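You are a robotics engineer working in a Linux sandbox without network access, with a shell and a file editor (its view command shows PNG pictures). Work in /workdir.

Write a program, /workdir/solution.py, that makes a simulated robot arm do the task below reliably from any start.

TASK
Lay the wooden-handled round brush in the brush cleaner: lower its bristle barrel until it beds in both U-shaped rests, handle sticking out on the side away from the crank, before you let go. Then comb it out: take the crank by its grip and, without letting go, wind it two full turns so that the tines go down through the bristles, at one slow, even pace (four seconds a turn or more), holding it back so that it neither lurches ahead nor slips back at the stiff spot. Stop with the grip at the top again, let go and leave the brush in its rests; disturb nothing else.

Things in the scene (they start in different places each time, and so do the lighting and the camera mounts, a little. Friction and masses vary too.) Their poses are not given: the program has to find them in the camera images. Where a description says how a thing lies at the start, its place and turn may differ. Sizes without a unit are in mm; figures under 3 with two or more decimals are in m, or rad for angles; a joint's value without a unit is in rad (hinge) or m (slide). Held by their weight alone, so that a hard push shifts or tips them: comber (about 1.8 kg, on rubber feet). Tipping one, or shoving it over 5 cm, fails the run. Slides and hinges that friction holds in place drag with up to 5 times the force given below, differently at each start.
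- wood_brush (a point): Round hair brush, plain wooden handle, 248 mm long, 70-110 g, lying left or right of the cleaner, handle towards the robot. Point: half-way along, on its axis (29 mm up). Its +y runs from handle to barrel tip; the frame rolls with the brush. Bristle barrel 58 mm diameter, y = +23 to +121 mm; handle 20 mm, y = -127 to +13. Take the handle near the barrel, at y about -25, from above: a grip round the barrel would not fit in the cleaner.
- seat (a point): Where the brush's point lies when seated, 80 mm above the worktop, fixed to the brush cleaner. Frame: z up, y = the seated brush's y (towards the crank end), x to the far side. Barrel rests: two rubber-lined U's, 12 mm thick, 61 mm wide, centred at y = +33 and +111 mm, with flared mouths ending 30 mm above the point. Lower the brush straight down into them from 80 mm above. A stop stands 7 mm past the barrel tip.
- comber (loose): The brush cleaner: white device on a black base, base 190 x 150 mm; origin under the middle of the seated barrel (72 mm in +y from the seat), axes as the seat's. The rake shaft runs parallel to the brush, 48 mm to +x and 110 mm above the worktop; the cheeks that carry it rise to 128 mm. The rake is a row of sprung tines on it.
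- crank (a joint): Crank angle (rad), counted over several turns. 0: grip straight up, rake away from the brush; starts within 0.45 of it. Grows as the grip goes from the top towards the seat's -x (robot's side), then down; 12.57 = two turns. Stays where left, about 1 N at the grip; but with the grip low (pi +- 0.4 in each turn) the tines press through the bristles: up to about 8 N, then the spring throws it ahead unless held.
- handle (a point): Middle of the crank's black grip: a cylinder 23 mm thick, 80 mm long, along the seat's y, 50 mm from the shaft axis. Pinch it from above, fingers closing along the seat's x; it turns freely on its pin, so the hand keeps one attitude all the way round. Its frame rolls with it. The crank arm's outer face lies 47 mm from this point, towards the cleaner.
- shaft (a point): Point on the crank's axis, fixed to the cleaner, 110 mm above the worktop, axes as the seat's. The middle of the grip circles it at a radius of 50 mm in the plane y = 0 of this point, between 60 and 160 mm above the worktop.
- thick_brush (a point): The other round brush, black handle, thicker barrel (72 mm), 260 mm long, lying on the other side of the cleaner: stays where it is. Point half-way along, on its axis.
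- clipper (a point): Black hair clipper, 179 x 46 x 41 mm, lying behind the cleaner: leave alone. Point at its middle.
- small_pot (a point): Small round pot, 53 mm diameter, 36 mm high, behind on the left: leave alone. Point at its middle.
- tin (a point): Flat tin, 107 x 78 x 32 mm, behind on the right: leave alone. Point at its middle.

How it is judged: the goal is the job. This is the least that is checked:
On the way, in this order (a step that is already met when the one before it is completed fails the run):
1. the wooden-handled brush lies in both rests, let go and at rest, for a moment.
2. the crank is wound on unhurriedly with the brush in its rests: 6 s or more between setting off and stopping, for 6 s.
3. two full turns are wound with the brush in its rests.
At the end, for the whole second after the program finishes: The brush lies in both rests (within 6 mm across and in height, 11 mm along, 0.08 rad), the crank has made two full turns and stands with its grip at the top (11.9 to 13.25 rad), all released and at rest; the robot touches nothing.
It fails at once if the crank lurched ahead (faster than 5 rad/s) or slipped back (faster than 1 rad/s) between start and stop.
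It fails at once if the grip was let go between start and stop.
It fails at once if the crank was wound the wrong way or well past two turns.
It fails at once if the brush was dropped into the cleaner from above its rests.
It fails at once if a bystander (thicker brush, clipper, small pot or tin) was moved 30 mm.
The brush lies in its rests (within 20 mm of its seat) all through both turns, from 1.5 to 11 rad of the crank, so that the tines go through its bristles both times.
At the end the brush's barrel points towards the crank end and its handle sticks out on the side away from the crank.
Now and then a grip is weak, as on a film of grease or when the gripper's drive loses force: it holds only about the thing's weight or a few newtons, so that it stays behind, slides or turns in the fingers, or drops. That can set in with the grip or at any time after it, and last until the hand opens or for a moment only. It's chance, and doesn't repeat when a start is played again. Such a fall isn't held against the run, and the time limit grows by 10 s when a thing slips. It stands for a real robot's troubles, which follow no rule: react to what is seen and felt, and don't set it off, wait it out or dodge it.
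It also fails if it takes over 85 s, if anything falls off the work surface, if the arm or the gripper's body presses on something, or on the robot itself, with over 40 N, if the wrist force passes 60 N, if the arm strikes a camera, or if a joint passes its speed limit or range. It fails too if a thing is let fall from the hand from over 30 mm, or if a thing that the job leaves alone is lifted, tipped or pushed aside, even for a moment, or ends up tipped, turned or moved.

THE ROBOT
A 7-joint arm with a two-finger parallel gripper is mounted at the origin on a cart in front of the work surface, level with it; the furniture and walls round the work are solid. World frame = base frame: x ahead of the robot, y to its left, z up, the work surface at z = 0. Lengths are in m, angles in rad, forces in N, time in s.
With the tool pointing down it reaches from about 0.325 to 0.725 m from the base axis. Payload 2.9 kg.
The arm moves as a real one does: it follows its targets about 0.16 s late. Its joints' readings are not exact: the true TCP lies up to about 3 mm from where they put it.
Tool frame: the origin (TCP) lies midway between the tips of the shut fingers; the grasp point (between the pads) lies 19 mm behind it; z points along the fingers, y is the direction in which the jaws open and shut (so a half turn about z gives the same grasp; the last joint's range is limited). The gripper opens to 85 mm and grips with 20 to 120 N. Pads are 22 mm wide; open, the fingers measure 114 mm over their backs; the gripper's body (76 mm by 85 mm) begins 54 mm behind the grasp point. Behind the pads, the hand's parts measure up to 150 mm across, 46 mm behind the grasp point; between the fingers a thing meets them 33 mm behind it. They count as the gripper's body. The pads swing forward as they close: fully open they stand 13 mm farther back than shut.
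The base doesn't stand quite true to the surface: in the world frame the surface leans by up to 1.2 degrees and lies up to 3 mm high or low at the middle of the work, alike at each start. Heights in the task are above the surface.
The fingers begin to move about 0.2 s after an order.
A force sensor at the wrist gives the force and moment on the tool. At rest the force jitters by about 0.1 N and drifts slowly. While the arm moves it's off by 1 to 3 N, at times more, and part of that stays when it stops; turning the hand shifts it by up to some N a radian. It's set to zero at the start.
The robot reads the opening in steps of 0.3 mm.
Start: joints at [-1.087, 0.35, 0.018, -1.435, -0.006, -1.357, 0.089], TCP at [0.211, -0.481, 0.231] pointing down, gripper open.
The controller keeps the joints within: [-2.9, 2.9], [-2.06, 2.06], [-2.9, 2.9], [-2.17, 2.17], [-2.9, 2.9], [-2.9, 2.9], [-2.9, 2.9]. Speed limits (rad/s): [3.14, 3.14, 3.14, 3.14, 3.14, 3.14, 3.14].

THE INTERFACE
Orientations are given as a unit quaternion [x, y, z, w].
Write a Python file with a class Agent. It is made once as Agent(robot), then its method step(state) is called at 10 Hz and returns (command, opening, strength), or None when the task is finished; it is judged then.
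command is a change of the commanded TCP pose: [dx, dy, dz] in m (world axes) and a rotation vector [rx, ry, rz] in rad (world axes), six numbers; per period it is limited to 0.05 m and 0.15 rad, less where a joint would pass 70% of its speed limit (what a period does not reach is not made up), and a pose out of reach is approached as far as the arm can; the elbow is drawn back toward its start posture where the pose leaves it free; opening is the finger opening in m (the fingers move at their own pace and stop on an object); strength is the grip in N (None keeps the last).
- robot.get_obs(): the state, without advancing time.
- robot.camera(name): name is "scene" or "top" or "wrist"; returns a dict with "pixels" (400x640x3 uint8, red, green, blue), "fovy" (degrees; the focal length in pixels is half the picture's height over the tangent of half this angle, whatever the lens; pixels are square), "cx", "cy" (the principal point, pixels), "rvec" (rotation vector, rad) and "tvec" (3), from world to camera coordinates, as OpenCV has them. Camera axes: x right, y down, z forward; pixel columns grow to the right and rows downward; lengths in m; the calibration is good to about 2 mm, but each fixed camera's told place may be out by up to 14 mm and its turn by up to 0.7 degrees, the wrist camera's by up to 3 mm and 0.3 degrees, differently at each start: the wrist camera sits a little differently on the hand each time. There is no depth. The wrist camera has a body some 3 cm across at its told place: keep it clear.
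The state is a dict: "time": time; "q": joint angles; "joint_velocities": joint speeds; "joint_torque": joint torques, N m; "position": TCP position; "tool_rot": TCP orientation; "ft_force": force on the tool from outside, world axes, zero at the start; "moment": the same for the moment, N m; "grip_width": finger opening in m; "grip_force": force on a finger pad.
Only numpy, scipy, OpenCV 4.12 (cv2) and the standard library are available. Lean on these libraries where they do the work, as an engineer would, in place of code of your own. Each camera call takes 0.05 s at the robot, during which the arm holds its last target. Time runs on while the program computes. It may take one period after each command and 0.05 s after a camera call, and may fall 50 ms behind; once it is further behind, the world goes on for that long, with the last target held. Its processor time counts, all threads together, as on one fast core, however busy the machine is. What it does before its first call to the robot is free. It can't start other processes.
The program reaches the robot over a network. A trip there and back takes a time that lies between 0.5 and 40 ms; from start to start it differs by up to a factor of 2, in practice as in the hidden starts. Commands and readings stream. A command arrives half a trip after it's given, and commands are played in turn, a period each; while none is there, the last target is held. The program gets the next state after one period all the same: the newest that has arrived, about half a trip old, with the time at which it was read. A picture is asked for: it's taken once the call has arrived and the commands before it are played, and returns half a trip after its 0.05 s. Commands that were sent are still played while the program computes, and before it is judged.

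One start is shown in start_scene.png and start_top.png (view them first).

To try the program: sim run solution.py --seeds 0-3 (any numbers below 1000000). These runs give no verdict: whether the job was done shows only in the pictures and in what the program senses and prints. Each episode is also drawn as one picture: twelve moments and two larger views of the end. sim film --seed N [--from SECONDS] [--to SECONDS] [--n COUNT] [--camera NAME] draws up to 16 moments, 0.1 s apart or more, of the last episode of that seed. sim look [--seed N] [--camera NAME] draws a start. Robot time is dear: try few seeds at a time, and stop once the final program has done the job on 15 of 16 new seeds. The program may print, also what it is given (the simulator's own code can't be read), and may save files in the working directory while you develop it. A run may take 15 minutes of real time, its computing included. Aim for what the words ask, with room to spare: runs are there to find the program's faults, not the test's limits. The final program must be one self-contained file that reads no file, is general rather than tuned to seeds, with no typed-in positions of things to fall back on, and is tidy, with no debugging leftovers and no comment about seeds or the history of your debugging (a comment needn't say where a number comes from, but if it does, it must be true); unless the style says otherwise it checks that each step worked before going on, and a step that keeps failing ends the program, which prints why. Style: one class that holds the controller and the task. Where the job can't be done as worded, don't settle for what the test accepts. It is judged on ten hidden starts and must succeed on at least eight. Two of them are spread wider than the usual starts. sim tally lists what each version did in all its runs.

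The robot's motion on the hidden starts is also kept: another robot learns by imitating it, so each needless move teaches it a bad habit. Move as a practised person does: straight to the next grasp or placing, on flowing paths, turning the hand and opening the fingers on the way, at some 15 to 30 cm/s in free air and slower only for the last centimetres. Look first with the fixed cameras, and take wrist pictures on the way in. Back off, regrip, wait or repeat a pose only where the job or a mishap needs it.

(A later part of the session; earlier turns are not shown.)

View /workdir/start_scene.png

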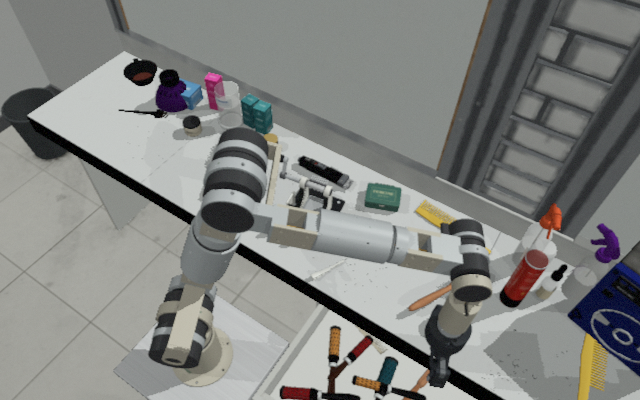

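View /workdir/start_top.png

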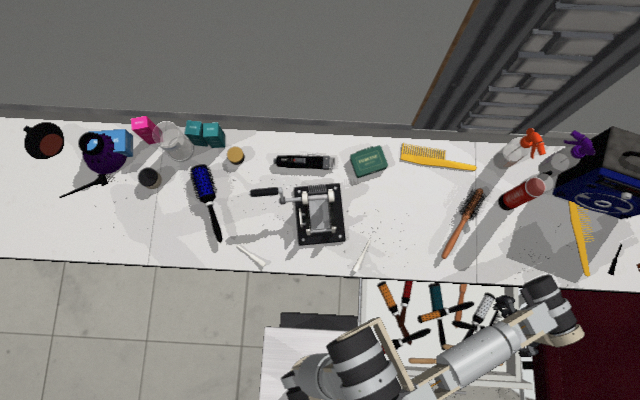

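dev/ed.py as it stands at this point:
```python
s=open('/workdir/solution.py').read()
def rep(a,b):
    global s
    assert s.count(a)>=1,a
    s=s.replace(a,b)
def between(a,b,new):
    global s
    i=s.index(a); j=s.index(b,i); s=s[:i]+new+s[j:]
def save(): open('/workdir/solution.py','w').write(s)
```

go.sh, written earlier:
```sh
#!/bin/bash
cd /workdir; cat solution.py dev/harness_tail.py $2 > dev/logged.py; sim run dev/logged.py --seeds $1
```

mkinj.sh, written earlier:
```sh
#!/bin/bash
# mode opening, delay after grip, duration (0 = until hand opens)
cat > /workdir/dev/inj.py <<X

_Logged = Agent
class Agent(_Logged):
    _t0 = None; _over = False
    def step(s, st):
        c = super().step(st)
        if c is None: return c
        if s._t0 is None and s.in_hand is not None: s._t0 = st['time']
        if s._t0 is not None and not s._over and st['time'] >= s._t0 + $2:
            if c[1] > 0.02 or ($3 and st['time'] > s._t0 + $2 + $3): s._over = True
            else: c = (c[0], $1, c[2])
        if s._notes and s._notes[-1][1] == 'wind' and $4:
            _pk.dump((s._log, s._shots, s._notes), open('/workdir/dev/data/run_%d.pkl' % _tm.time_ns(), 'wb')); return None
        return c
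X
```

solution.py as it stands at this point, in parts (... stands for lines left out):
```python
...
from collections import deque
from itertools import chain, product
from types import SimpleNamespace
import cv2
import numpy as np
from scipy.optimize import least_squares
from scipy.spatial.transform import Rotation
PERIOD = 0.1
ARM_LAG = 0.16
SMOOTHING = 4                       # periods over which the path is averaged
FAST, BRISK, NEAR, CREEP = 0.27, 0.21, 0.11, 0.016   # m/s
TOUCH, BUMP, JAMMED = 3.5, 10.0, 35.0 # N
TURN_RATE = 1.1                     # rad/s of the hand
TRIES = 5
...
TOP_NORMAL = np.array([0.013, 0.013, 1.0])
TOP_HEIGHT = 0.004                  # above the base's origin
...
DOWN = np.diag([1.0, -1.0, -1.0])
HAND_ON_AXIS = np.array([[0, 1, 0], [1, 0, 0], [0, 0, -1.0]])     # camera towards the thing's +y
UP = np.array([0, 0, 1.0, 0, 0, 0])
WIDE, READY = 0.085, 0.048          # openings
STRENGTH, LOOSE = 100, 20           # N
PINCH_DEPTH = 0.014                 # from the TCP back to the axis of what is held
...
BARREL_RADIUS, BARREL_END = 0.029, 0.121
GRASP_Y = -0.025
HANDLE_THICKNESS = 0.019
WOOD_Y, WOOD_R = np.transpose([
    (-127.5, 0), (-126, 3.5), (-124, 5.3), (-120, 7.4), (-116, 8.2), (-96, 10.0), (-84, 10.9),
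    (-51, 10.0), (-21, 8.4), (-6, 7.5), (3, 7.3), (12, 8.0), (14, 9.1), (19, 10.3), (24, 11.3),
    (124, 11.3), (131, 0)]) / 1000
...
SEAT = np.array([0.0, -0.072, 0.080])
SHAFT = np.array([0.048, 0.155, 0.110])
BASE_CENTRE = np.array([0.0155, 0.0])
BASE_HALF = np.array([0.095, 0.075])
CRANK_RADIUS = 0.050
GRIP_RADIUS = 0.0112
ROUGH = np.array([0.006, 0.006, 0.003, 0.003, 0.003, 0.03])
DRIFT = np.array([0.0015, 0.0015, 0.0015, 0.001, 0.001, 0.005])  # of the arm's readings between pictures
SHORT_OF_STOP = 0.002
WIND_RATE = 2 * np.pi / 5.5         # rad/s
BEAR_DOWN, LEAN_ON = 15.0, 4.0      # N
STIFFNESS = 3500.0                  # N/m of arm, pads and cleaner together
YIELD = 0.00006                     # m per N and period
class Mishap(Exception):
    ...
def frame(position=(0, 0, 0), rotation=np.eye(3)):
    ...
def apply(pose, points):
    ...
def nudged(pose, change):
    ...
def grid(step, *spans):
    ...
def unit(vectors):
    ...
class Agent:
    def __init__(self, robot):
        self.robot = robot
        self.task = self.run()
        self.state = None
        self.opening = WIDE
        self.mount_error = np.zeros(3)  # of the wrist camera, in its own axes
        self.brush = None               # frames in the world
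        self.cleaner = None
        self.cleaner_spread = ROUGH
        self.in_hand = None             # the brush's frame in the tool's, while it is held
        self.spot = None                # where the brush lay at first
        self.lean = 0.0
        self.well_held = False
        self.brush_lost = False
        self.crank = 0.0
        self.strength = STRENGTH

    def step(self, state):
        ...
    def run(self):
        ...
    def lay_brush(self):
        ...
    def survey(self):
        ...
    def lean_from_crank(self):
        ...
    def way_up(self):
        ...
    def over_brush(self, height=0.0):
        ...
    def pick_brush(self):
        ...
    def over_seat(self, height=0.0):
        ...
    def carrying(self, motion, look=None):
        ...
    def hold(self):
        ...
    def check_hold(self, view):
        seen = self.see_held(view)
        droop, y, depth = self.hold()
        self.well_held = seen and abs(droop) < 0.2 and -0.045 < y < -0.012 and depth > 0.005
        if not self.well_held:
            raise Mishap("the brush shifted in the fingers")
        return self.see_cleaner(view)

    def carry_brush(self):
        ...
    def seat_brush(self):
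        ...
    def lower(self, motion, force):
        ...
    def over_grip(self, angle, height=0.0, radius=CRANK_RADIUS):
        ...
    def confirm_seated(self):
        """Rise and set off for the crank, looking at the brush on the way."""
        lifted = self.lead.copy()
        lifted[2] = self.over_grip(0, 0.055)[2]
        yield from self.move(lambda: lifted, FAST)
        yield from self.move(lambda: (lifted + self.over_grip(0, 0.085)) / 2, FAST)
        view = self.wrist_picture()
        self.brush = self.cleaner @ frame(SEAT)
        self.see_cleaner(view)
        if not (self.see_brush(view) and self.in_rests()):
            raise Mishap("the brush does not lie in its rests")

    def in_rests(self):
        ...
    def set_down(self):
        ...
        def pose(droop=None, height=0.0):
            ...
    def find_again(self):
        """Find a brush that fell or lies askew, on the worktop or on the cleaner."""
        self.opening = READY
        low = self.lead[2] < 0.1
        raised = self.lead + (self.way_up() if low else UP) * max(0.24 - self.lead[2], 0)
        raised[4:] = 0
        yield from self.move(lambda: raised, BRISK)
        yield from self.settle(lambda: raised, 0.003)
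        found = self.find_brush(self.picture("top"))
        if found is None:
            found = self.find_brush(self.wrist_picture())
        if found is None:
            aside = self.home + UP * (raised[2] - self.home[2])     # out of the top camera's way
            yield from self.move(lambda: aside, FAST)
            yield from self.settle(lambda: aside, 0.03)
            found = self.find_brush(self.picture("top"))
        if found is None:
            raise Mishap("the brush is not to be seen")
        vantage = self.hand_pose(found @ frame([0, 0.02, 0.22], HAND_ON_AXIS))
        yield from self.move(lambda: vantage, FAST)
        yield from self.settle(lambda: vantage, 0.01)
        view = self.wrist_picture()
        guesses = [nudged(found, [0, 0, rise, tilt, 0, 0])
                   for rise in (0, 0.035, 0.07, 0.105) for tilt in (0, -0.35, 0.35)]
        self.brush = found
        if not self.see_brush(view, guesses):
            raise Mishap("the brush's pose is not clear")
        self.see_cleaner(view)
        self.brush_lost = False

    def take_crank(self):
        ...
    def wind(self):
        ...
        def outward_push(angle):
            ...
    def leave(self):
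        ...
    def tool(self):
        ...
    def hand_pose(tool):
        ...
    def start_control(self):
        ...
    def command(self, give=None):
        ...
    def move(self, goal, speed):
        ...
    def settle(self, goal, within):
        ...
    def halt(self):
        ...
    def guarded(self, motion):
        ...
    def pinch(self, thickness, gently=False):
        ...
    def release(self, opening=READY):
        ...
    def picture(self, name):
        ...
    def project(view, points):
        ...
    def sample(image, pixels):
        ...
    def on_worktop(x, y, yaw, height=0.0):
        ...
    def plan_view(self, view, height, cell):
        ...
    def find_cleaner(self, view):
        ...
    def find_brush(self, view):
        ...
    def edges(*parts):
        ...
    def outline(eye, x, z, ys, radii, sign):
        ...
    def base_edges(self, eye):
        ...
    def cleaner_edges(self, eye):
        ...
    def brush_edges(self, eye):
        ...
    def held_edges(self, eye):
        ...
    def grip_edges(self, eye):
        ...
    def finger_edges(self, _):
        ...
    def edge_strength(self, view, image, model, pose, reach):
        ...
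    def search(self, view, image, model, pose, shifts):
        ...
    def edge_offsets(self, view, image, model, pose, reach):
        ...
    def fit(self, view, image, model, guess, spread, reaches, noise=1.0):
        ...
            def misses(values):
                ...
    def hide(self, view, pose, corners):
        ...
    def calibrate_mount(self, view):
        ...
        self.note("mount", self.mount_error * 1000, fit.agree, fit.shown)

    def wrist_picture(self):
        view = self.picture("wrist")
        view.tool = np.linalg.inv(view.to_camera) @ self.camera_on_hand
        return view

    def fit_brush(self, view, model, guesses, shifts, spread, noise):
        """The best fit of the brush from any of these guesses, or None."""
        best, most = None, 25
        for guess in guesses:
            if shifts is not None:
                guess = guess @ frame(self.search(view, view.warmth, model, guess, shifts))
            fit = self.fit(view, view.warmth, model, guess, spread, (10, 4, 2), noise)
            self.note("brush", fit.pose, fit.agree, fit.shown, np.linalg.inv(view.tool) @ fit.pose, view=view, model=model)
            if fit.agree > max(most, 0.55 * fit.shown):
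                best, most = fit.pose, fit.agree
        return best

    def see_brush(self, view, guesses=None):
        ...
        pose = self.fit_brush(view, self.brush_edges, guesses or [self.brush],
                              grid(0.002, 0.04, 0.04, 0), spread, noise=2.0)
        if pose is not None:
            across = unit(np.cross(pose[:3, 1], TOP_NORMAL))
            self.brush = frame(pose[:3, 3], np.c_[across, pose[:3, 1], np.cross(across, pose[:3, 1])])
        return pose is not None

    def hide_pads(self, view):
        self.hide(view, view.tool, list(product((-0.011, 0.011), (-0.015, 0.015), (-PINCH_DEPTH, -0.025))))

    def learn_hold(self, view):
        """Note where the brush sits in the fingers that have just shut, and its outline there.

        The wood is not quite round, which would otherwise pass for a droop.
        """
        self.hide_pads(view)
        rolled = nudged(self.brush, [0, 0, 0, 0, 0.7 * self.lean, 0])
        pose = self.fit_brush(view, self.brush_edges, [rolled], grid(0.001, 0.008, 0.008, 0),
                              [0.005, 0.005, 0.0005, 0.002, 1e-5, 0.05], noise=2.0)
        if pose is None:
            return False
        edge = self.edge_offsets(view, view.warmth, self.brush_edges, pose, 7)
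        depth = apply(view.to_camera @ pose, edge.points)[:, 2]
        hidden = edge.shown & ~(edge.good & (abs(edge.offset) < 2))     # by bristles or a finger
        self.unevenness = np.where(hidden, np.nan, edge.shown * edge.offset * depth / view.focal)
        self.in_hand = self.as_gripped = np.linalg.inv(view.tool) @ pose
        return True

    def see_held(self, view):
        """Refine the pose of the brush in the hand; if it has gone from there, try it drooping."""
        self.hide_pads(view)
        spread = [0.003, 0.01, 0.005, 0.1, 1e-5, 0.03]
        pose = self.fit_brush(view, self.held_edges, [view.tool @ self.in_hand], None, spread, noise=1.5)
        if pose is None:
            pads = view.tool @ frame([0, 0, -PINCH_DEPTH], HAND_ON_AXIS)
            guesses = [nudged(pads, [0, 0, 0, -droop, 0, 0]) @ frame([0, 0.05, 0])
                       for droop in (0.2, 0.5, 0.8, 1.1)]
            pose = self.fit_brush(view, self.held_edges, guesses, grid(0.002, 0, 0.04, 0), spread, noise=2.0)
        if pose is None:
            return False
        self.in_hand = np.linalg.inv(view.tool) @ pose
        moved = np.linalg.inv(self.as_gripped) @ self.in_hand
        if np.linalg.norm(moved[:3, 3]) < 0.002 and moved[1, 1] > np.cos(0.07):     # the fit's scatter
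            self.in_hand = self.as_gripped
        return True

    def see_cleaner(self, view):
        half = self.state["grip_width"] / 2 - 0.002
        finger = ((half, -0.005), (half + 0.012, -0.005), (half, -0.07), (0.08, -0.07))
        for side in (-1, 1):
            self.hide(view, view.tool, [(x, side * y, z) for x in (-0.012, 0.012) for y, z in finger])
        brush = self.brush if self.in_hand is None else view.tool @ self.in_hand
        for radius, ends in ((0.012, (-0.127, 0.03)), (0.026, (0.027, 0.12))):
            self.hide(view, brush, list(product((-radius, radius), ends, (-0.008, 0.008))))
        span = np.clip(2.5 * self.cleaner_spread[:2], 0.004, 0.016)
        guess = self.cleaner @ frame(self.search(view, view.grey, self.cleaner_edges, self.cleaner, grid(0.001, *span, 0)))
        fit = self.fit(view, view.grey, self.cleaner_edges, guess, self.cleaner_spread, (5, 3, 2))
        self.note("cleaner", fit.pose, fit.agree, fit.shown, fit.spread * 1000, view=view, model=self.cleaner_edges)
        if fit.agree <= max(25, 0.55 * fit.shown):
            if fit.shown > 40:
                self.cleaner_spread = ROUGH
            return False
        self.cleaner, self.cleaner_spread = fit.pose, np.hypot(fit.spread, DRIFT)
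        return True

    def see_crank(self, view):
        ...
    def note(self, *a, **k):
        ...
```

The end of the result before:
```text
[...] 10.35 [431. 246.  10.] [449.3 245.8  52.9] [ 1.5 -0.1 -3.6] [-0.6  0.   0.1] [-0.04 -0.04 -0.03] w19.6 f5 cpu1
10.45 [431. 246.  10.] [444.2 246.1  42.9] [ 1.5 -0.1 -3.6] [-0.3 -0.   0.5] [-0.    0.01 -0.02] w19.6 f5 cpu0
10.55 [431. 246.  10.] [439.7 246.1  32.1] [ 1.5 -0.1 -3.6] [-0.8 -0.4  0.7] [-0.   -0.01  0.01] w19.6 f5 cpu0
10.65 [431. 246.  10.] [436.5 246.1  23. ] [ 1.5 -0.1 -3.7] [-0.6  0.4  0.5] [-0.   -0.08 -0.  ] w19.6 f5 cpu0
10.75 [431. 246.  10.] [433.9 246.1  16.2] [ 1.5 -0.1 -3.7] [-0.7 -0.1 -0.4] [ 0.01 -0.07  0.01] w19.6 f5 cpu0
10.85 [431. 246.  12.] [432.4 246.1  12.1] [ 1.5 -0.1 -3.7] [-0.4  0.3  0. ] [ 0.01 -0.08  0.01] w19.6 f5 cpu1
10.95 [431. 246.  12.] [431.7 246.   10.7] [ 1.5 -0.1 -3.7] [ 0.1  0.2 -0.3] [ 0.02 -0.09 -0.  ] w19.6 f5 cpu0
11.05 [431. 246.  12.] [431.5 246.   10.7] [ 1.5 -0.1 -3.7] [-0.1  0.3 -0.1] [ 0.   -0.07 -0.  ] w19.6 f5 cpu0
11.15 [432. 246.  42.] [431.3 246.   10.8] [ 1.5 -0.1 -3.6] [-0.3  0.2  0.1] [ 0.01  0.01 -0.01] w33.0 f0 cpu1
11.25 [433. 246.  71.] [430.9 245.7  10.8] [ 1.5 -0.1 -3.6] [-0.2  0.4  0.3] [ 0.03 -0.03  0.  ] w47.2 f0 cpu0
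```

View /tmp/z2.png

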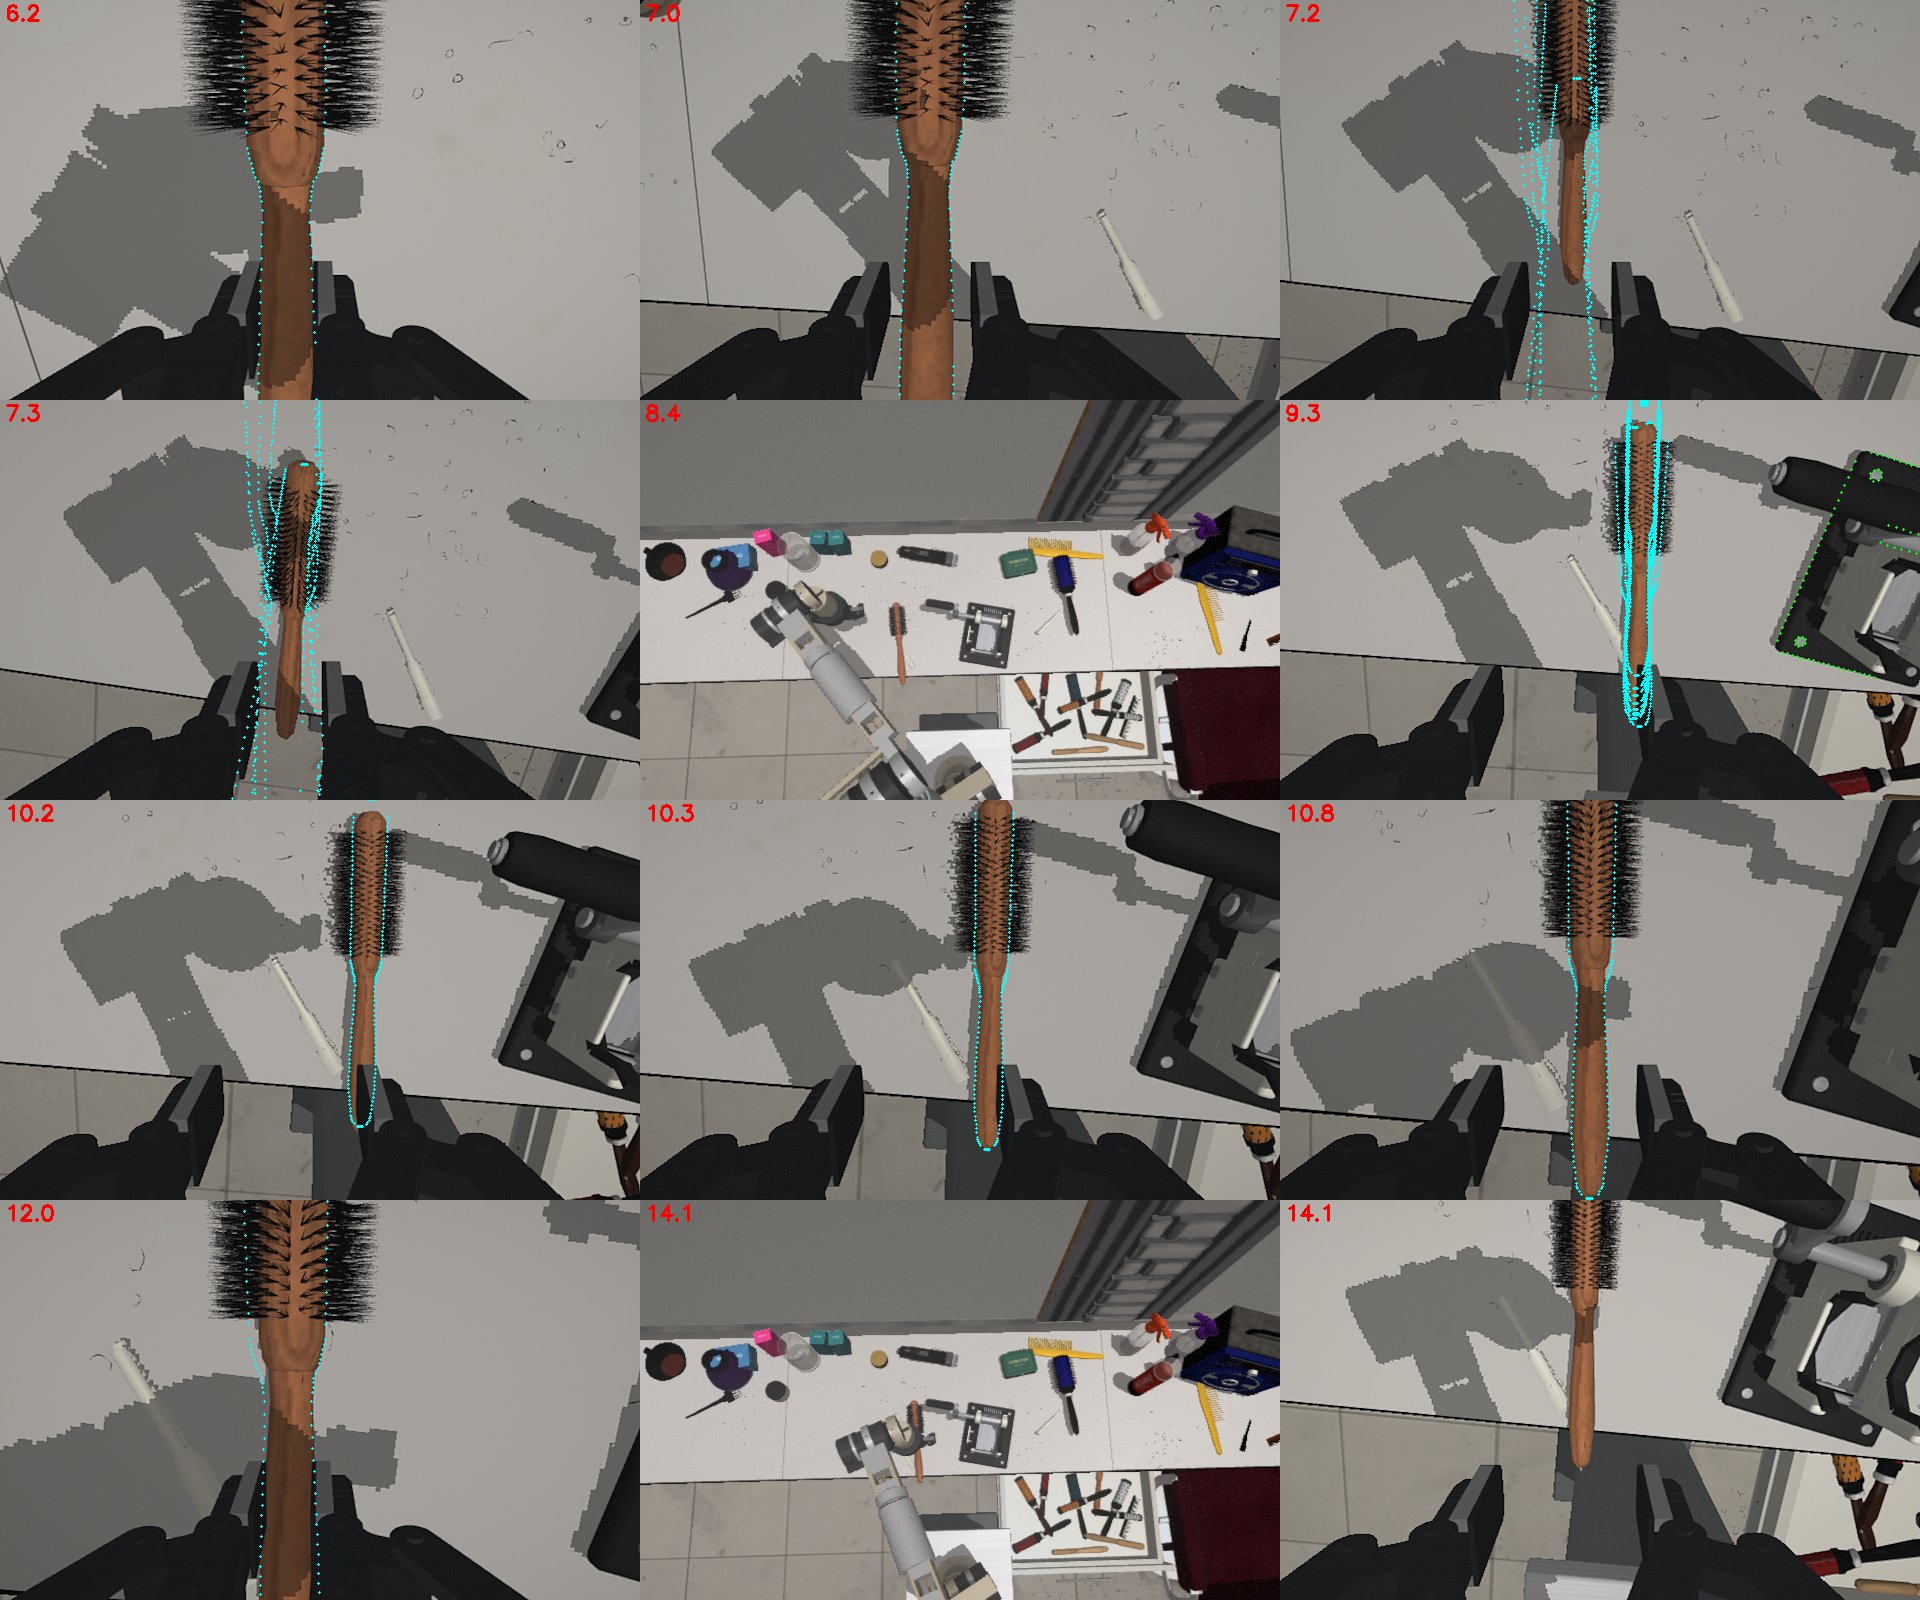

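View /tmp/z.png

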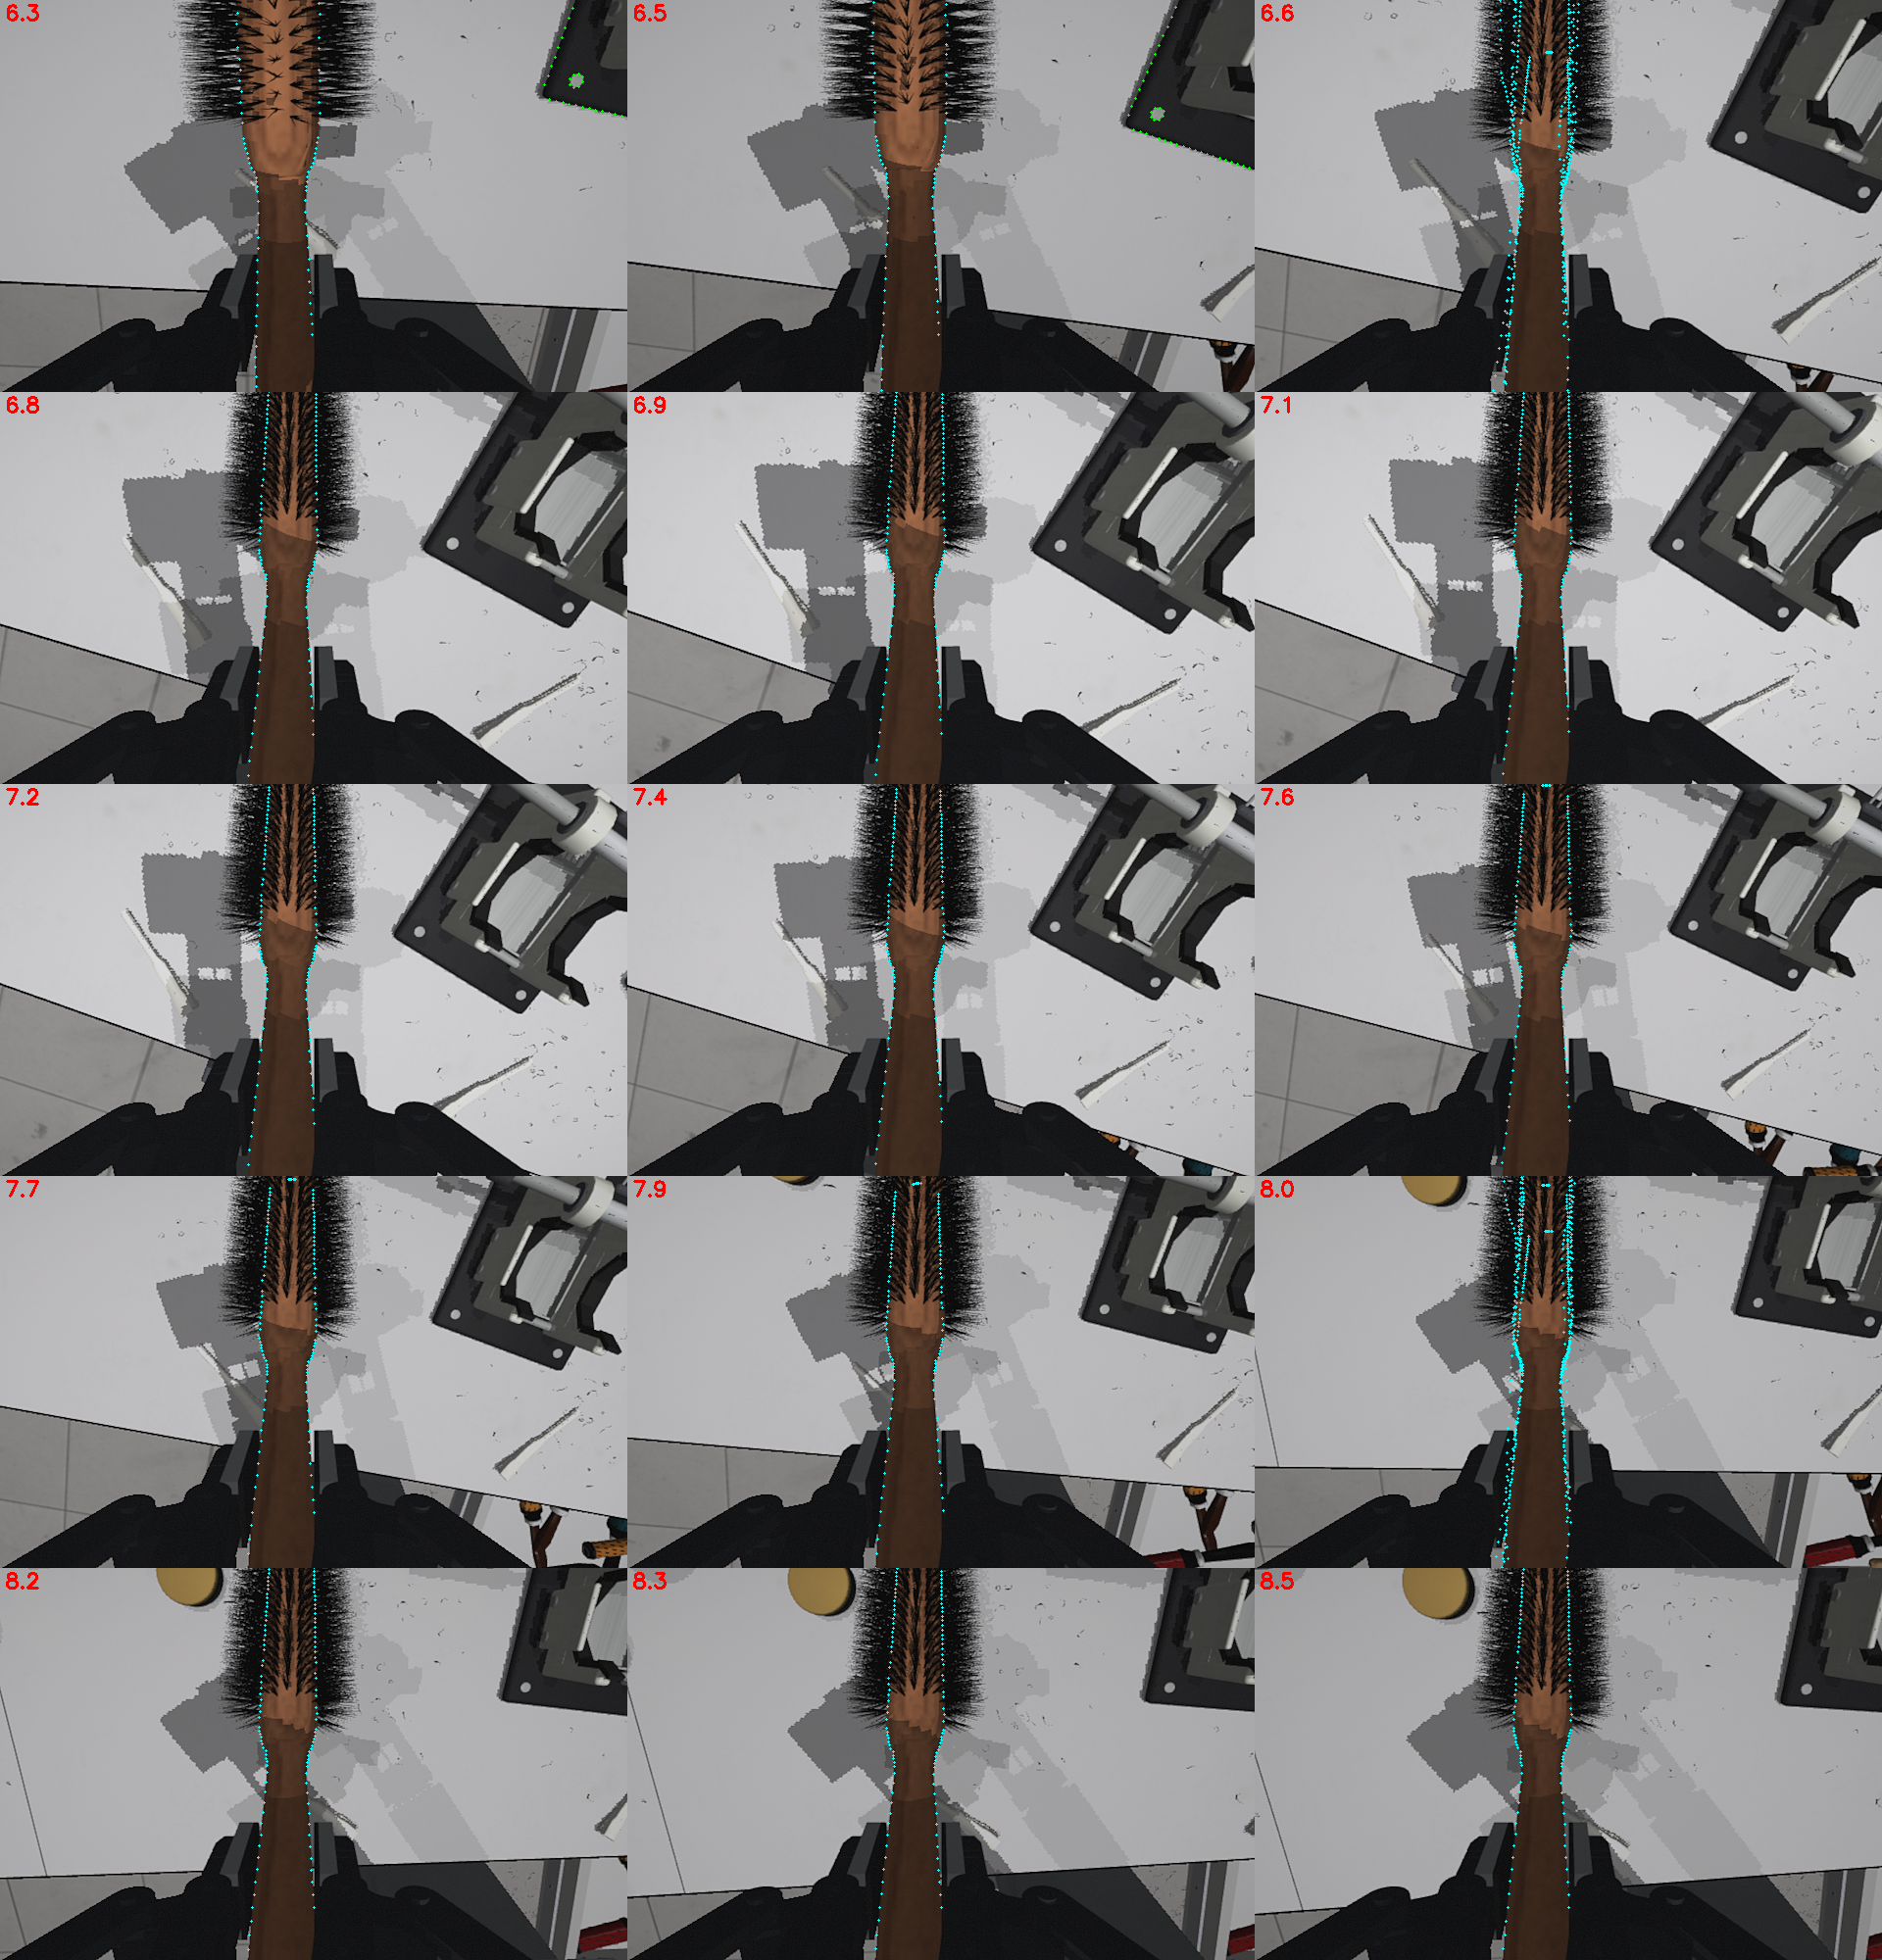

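```bash
cd /workdir/dev; python3 - <<'E'
from ed import *
between("    def fit_brush","    def hide_pads",'''    def fit_brush(self, view, model, guesses, shifts, spread, noise=2.0):
        """The best fit of the brush from any of these guesses; None if even that is poor."""
        fits = []
        for guess in guesses:
            if shifts is not None:
                guess = guess @ frame(self.search(view, view.warmth, model, guess, shifts))
            fit = self.fit(view, view.warmth, model, guess, spread, (10, 4, 2), noise)
            self.note("brush", fit.pose, fit.agree, fit.shown, np.linalg.inv(view.tool) @ fit.pose, view=view, model=model)
            if fit.agree > max(25, 0.55 * fit.shown):
                fits.append(fit)
        return max(fits, key=lambda fit: fit.agree, default=None)

    def see_brush(self, view, anyhow=False):
        """Refine the brush's place, keeping its height and tilt unless it may lie anyhow."""
        view.clear[:] = 1
        self.hide_fingers(view)
        fit = self.fit_brush(view, self.brush_edges, [self.brush], grid(0.002, 0.05, 0.04, 0),
                             [0.01, 0.01, 0.0005, 0.003, 1e-5, 0.1])
        if anyhow and (fit is None or fit.agree < 0.9 * fit.shown):
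            guesses = [nudged(self.brush, [0, 0, rise, tilt, 0, 0])
                       for rise in (0.02, 0.05, 0.08) for tilt in (0, -0.35, 0.35)]
            for shifts in (grid(0.002, 0.05, 0.04, 0), None, None):
                free = self.fit_brush(view, self.brush_edges, guesses, shifts, [0.01, 0.01, 0.03, 0.3, 1e-5, 0.1])
                guesses = [free.pose] if free else []
            if free and (fit is None or free.agree > 1.1 * fit.agree):
                fit = free
        if fit is not None:
            along = fit.pose[:3, 1]
            across = unit(np.cross(along, TOP_NORMAL))
            self.brush = frame(fit.pose[:3, 3], np.c_[across, along, np.cross(across, along)])
        return fit is not None

    def hide_fingers(self, view):
        half = self.state["grip_width"] / 2 - 0.002
        finger = ((half, -0.005), (half + 0.012, -0.005), (half, -0.07), (0.08, -0.07))
        for side in (-1, 1):
            self.hide(view, view.tool, [(x, side * y, z) for x in (-0.012, 0.012) for y, z in finger])

''')
between("        half = self.state[\"grip_width\"] / 2 - 0.002\n        finger = ((half, -0.005), (half + 0.012, -0.005), (half, -0.07), (0.08, -0.07))\n        for side in (-1, 1):\n            self.hide(view, view.tool, [(x, side * y, z) for x in (-0.012, 0.012) for y, z in finger])\n        brush","        brush = self.brush if","        self.hide_fingers(view)\n")
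rep('''        pose = self.fit_brush(view, self.brush_edges, [rolled], grid(0.001, 0.008, 0.008, 0),
                              [0.005, 0.005, 0.0005, 0.002, 1e-5, 0.05], noise=2.0)
        if pose is None:
            return False
''','''        fit = self.fit_brush(view, self.brush_edges, [rolled], grid(0.001, 0.012, 0.008, 0),
                             [0.005, 0.005, 0.0005, 0.002, 1e-5, 0.05])
        if fit is None:
            return False
        pose = fit.pose
''')
rep("pose = self.fit_brush(view, self.held_edges, [view.tool @ self.in_hand], None, spread, noise=1.5)\n        if pose is None:","fit = self.fit_brush(view, self.held_edges, [view.tool @ self.in_hand], None, spread, noise=1.5)\n        if fit is None:")
rep('''            pose = self.fit_brush(view, self.held_edges, guesses, grid(0.002, 0, 0.04, 0), spread, noise=2.0)
        if pose is None:
            return False
        self.in_hand = np.linalg.inv(view.tool) @ pose
''','''            fit = self.fit_brush(view, self.held_edges, guesses, grid(0.002, 0, 0.04, 0), spread)
        if fit is None:
            return False
        self.in_hand = np.linalg.inv(view.tool) @ fit.pose
''')
between("        guesses = [nudged(found","        self.see_cleaner(view)\n        self.brush_lost",'''        self.brush = found
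        if not self.see_brush(view, anyhow=True):
            raise Mishap("the brush's pose is not clear")
''')
rep("        yield from self.move(lambda: vantage, FAST)","        self.opening = WIDE\n        yield from self.move(lambda: vantage, FAST)")
save()
E
./mkinj.sh 0.03 2.2 0.3 1; ./go.sh 0,4 dev/inj.py; ./mkinj.sh 0.0195 2.3 0 1; ./go.sh 3,5 dev/inj.py; python3 summ.py 4 | grep -v 'weak\|drag'
```

```text
seed 0: ran (22.4 s, 1.32 s of it while the program computed)
  peaks (forces smoothed over 0.04 s; joint_speed as a share of its limit): {'wrist_N': 5.68, 'joint_speed': 0.49}
  printed:
    6.3 s: the brush shifted in the fingers
    6.4 s: the brush slipped out of the fingers
    11.2 s: the fingers did not get hold of the brush
    16.1 s: the fingers did not get hold of the brush
    21.1 s: the fingers did not get hold of the brush
    Giving up at 21.1 s: the brush could not be laid in its rests
seed 4: ran (23.58 s, 1.03 s of it while the program computed)
  peaks (forces smoothed over 0.04 s; joint_speed as a share of its limit): {'wrist_N': 7.17, 'joint_speed': 0.74}
  printed:
    6.0 s: the brush shifted in the fingers
    6.3 s: the brush slipped out of the fingers
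    11.0 s: the fingers did not get hold of the brush
seed 0 drawn, picture: /workdir/pics/film_23_0.png
seed 4 drawn, picture: /workdir/pics/film_23_4.png
2 run
seed 3: ran (13.37 s, 0.07 s of it while the program computed)
  peaks (forces smoothed over 0.04 s; joint_speed as a share of its limit): {'wrist_N': 5.17, 'joint_speed': 0.41}
seed 5: ran (13.52 s)
  peaks (forces smoothed over 0.04 s; joint_speed as a share of its limit): {'wrist_N': 5.33, 'joint_speed': 0.26}
seed 3 drawn, picture: /workdir/pics/film_25_3.png
seed 5 drawn, picture: /workdir/pics/film_25_5.png
2 run
== run -4 T 21.1 maxcpu [594, 695, 751]
 match 0.38 mount [1.4473 1.1326 0.6101] 36 40
  brush 94/94 138/141 130/133 64/70 57/61 57/60 55/60 53/61 54/61 13/73 16/69 38/76 51/90 49/116 54/172 106/165 88/172 95/172 96/172 95/172 94/172 129/165 92/172 108/172 116/165 131/165 127/163 94/155 38/133 34/70 35/172 115/165 98/172 74/172 103/172 83/172 91/172 84/172 68/172 92/172 139/165 152/161 149/158 133/151 102/135 25/68 34/172 109/165 93/172 81/172 105/165 68/172 90/172 84/165 67/172 90/172 143/165 152/161 124/157 116/150 83/135 17/71
  cleaner 0/0 0/0 28/28 49/54 50/65 103/106 102/105 104/105
  crank 
  brush at [ 527.9 -444.    31.7  -85.4   -0.7   -0.7]  in-hand z [-14.9, -14.6, -14.8, -14.2, -14.0, -14.9, -6.3, 1.4, 14.4, 17.2, 33.3, 217.3]
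  cleaner first/before/after [510.9 -90.8  -1.5 -16.    0.5  -0.9] [528.9 -80.7  -2.7 -16.    0.8  -0.5] [529.  -80.8  -2.8 -16.    0.8  -0.4]
  seat [] seated [array([ -0.7, -17.8, -20.4,   0. ,  -0.3,   0.2]), array([ -1.3,  -9.6, -11.6,  -0.9,  -0.3,  -0.7]), array([ -1.3, -10.4, -15. ,  -0.8,  -0.3,  -1.9])] crank []
== run -3 T 22.3 maxcpu [220, 736, 797]
 match 0.36 mount [ 0.7478 -2.0144  3.2905] 30 40
  brush 87/111 122/131 120/129 54/70 50/54 49/54 52/54 51/54 0/58 5/61 16/73 17/91 52/127 0/58 11/67 17/69 11/86 15/99 76/172 130/172 128/172 138/172 148/165 133/172 150/172 148/165 87/172 80/172 144/172 150/172 123/161 124/147 68/127 28/72 84/165 104/172 80/172 152/172 158/172 139/172 142/172 151/172 159/172 145/172 161/172 160/172 159/172 144/163 125/131 64/73 61/63 58/64 60/64 150/165
  cleaner 0/0 0/0 0/10 49/53 87/105 110/133 46/54 58/68 58/77 111/132 79/106 48/73
  crank 41/48 39/48
  brush at [ 452.7 -349.7   31.4  -92.    -0.8   -0.7]  in-hand z [-15.0, -14.5, -14.9, -14.7, -14.4, -15.0, 4.7, 17.8, -9.5, 58.1, -15.0, -1.8]
  cleaner first/before/after [524.7  77.   -3.7 -14.1   0.5  -0.9] [538.   92.5  -5.2 -13.7   0.7  -0.6] [537.5  92.1  -5.5 -13.7   0.7  -0.6]
  seat [array([ 0.2,  0.2, -0.3])] seated [array([  8.5, -21.1, -18.1,   9.6,  -0.1, -10.2]), array([  6.4, -16.2,   4. ,   7.7,  -0.1,  -2.6]), array([-0.2, -1.8, -0.2,  0.6, -0.1,  0.1])] crank [0.091, 0.089]
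== run -2 T 12.2 maxcpu [85, 89, 135]
 match 0.33 mount [ 1.2237 -3.2163  1.6958] 31 40
  brush 126/136 131/139 127/133 57/70 56/58 56/58 57/58 57/58 56/59 54/59 53/59 55/59 151/172
  cleaner 0/0 0/7 31/31 27/28 30/30 55/63 77/87 76/88 113/137 77/100 46/68
  crank 44/48 33/48
  brush at [ 403.8 -368.5   32.  -124.1   -1.    -0.1]  in-hand z [-14.2, -14.0, -13.9, -14.0, -13.9, -14.8, -15.0, -15.0, -15.5]
  cleaner first/before/after [442.5 -41.4  -1.2  -7.4   0.6  -0.8] [457.9 -28.5  -3.2  -7.5   0.6  -0.4] [457.4 -28.9  -3.9  -7.6   0.6  -0.5]
  seat [array([ 0.1,  0.8, -2.2])] seated [array([-0.4, -0.2,  0.1,  0. ,  0.1,  0.1])] crank [-0.411, -0.408]
== run -1 T 12.1 maxcpu [68, 73, 181]
 match 0.31 mount [ 1.1614 -0.3562  1.4198] 29 40
  brush 110/110 137/139 128/134 64/72 58/63 54/62 58/64 57/66 59/66 56/66 46/64 55/63 145/149
  cleaner 0/0 0/0 0/0 0/0 0/2 43/53 55/73 67/87 119/161 70/97 43/67
  crank 42/48 42/48
  brush at [ 466.3 -410.3   32.3  -82.2   -0.6   -0.8]  in-hand z [-15.6, -15.6, -15.7, -11.1, -10.5, -10.2, -10.2, -13.4, -14.9]
  cleaner first/before/after [570.5 -52.2  -2.6  -4.    0.7  -0.8] [587.1 -40.5  -3.5  -4.5   0.8  -0.4] [587.1 -41.1  -4.4  -4.5   0.8  -0.4]
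  seat [array([-0.1,  0.4, -2.9])] seated [array([-0.4,  1.4,  0.2, -0. , -0.1,  0. ])] crank [-0.376, -0.367]
```

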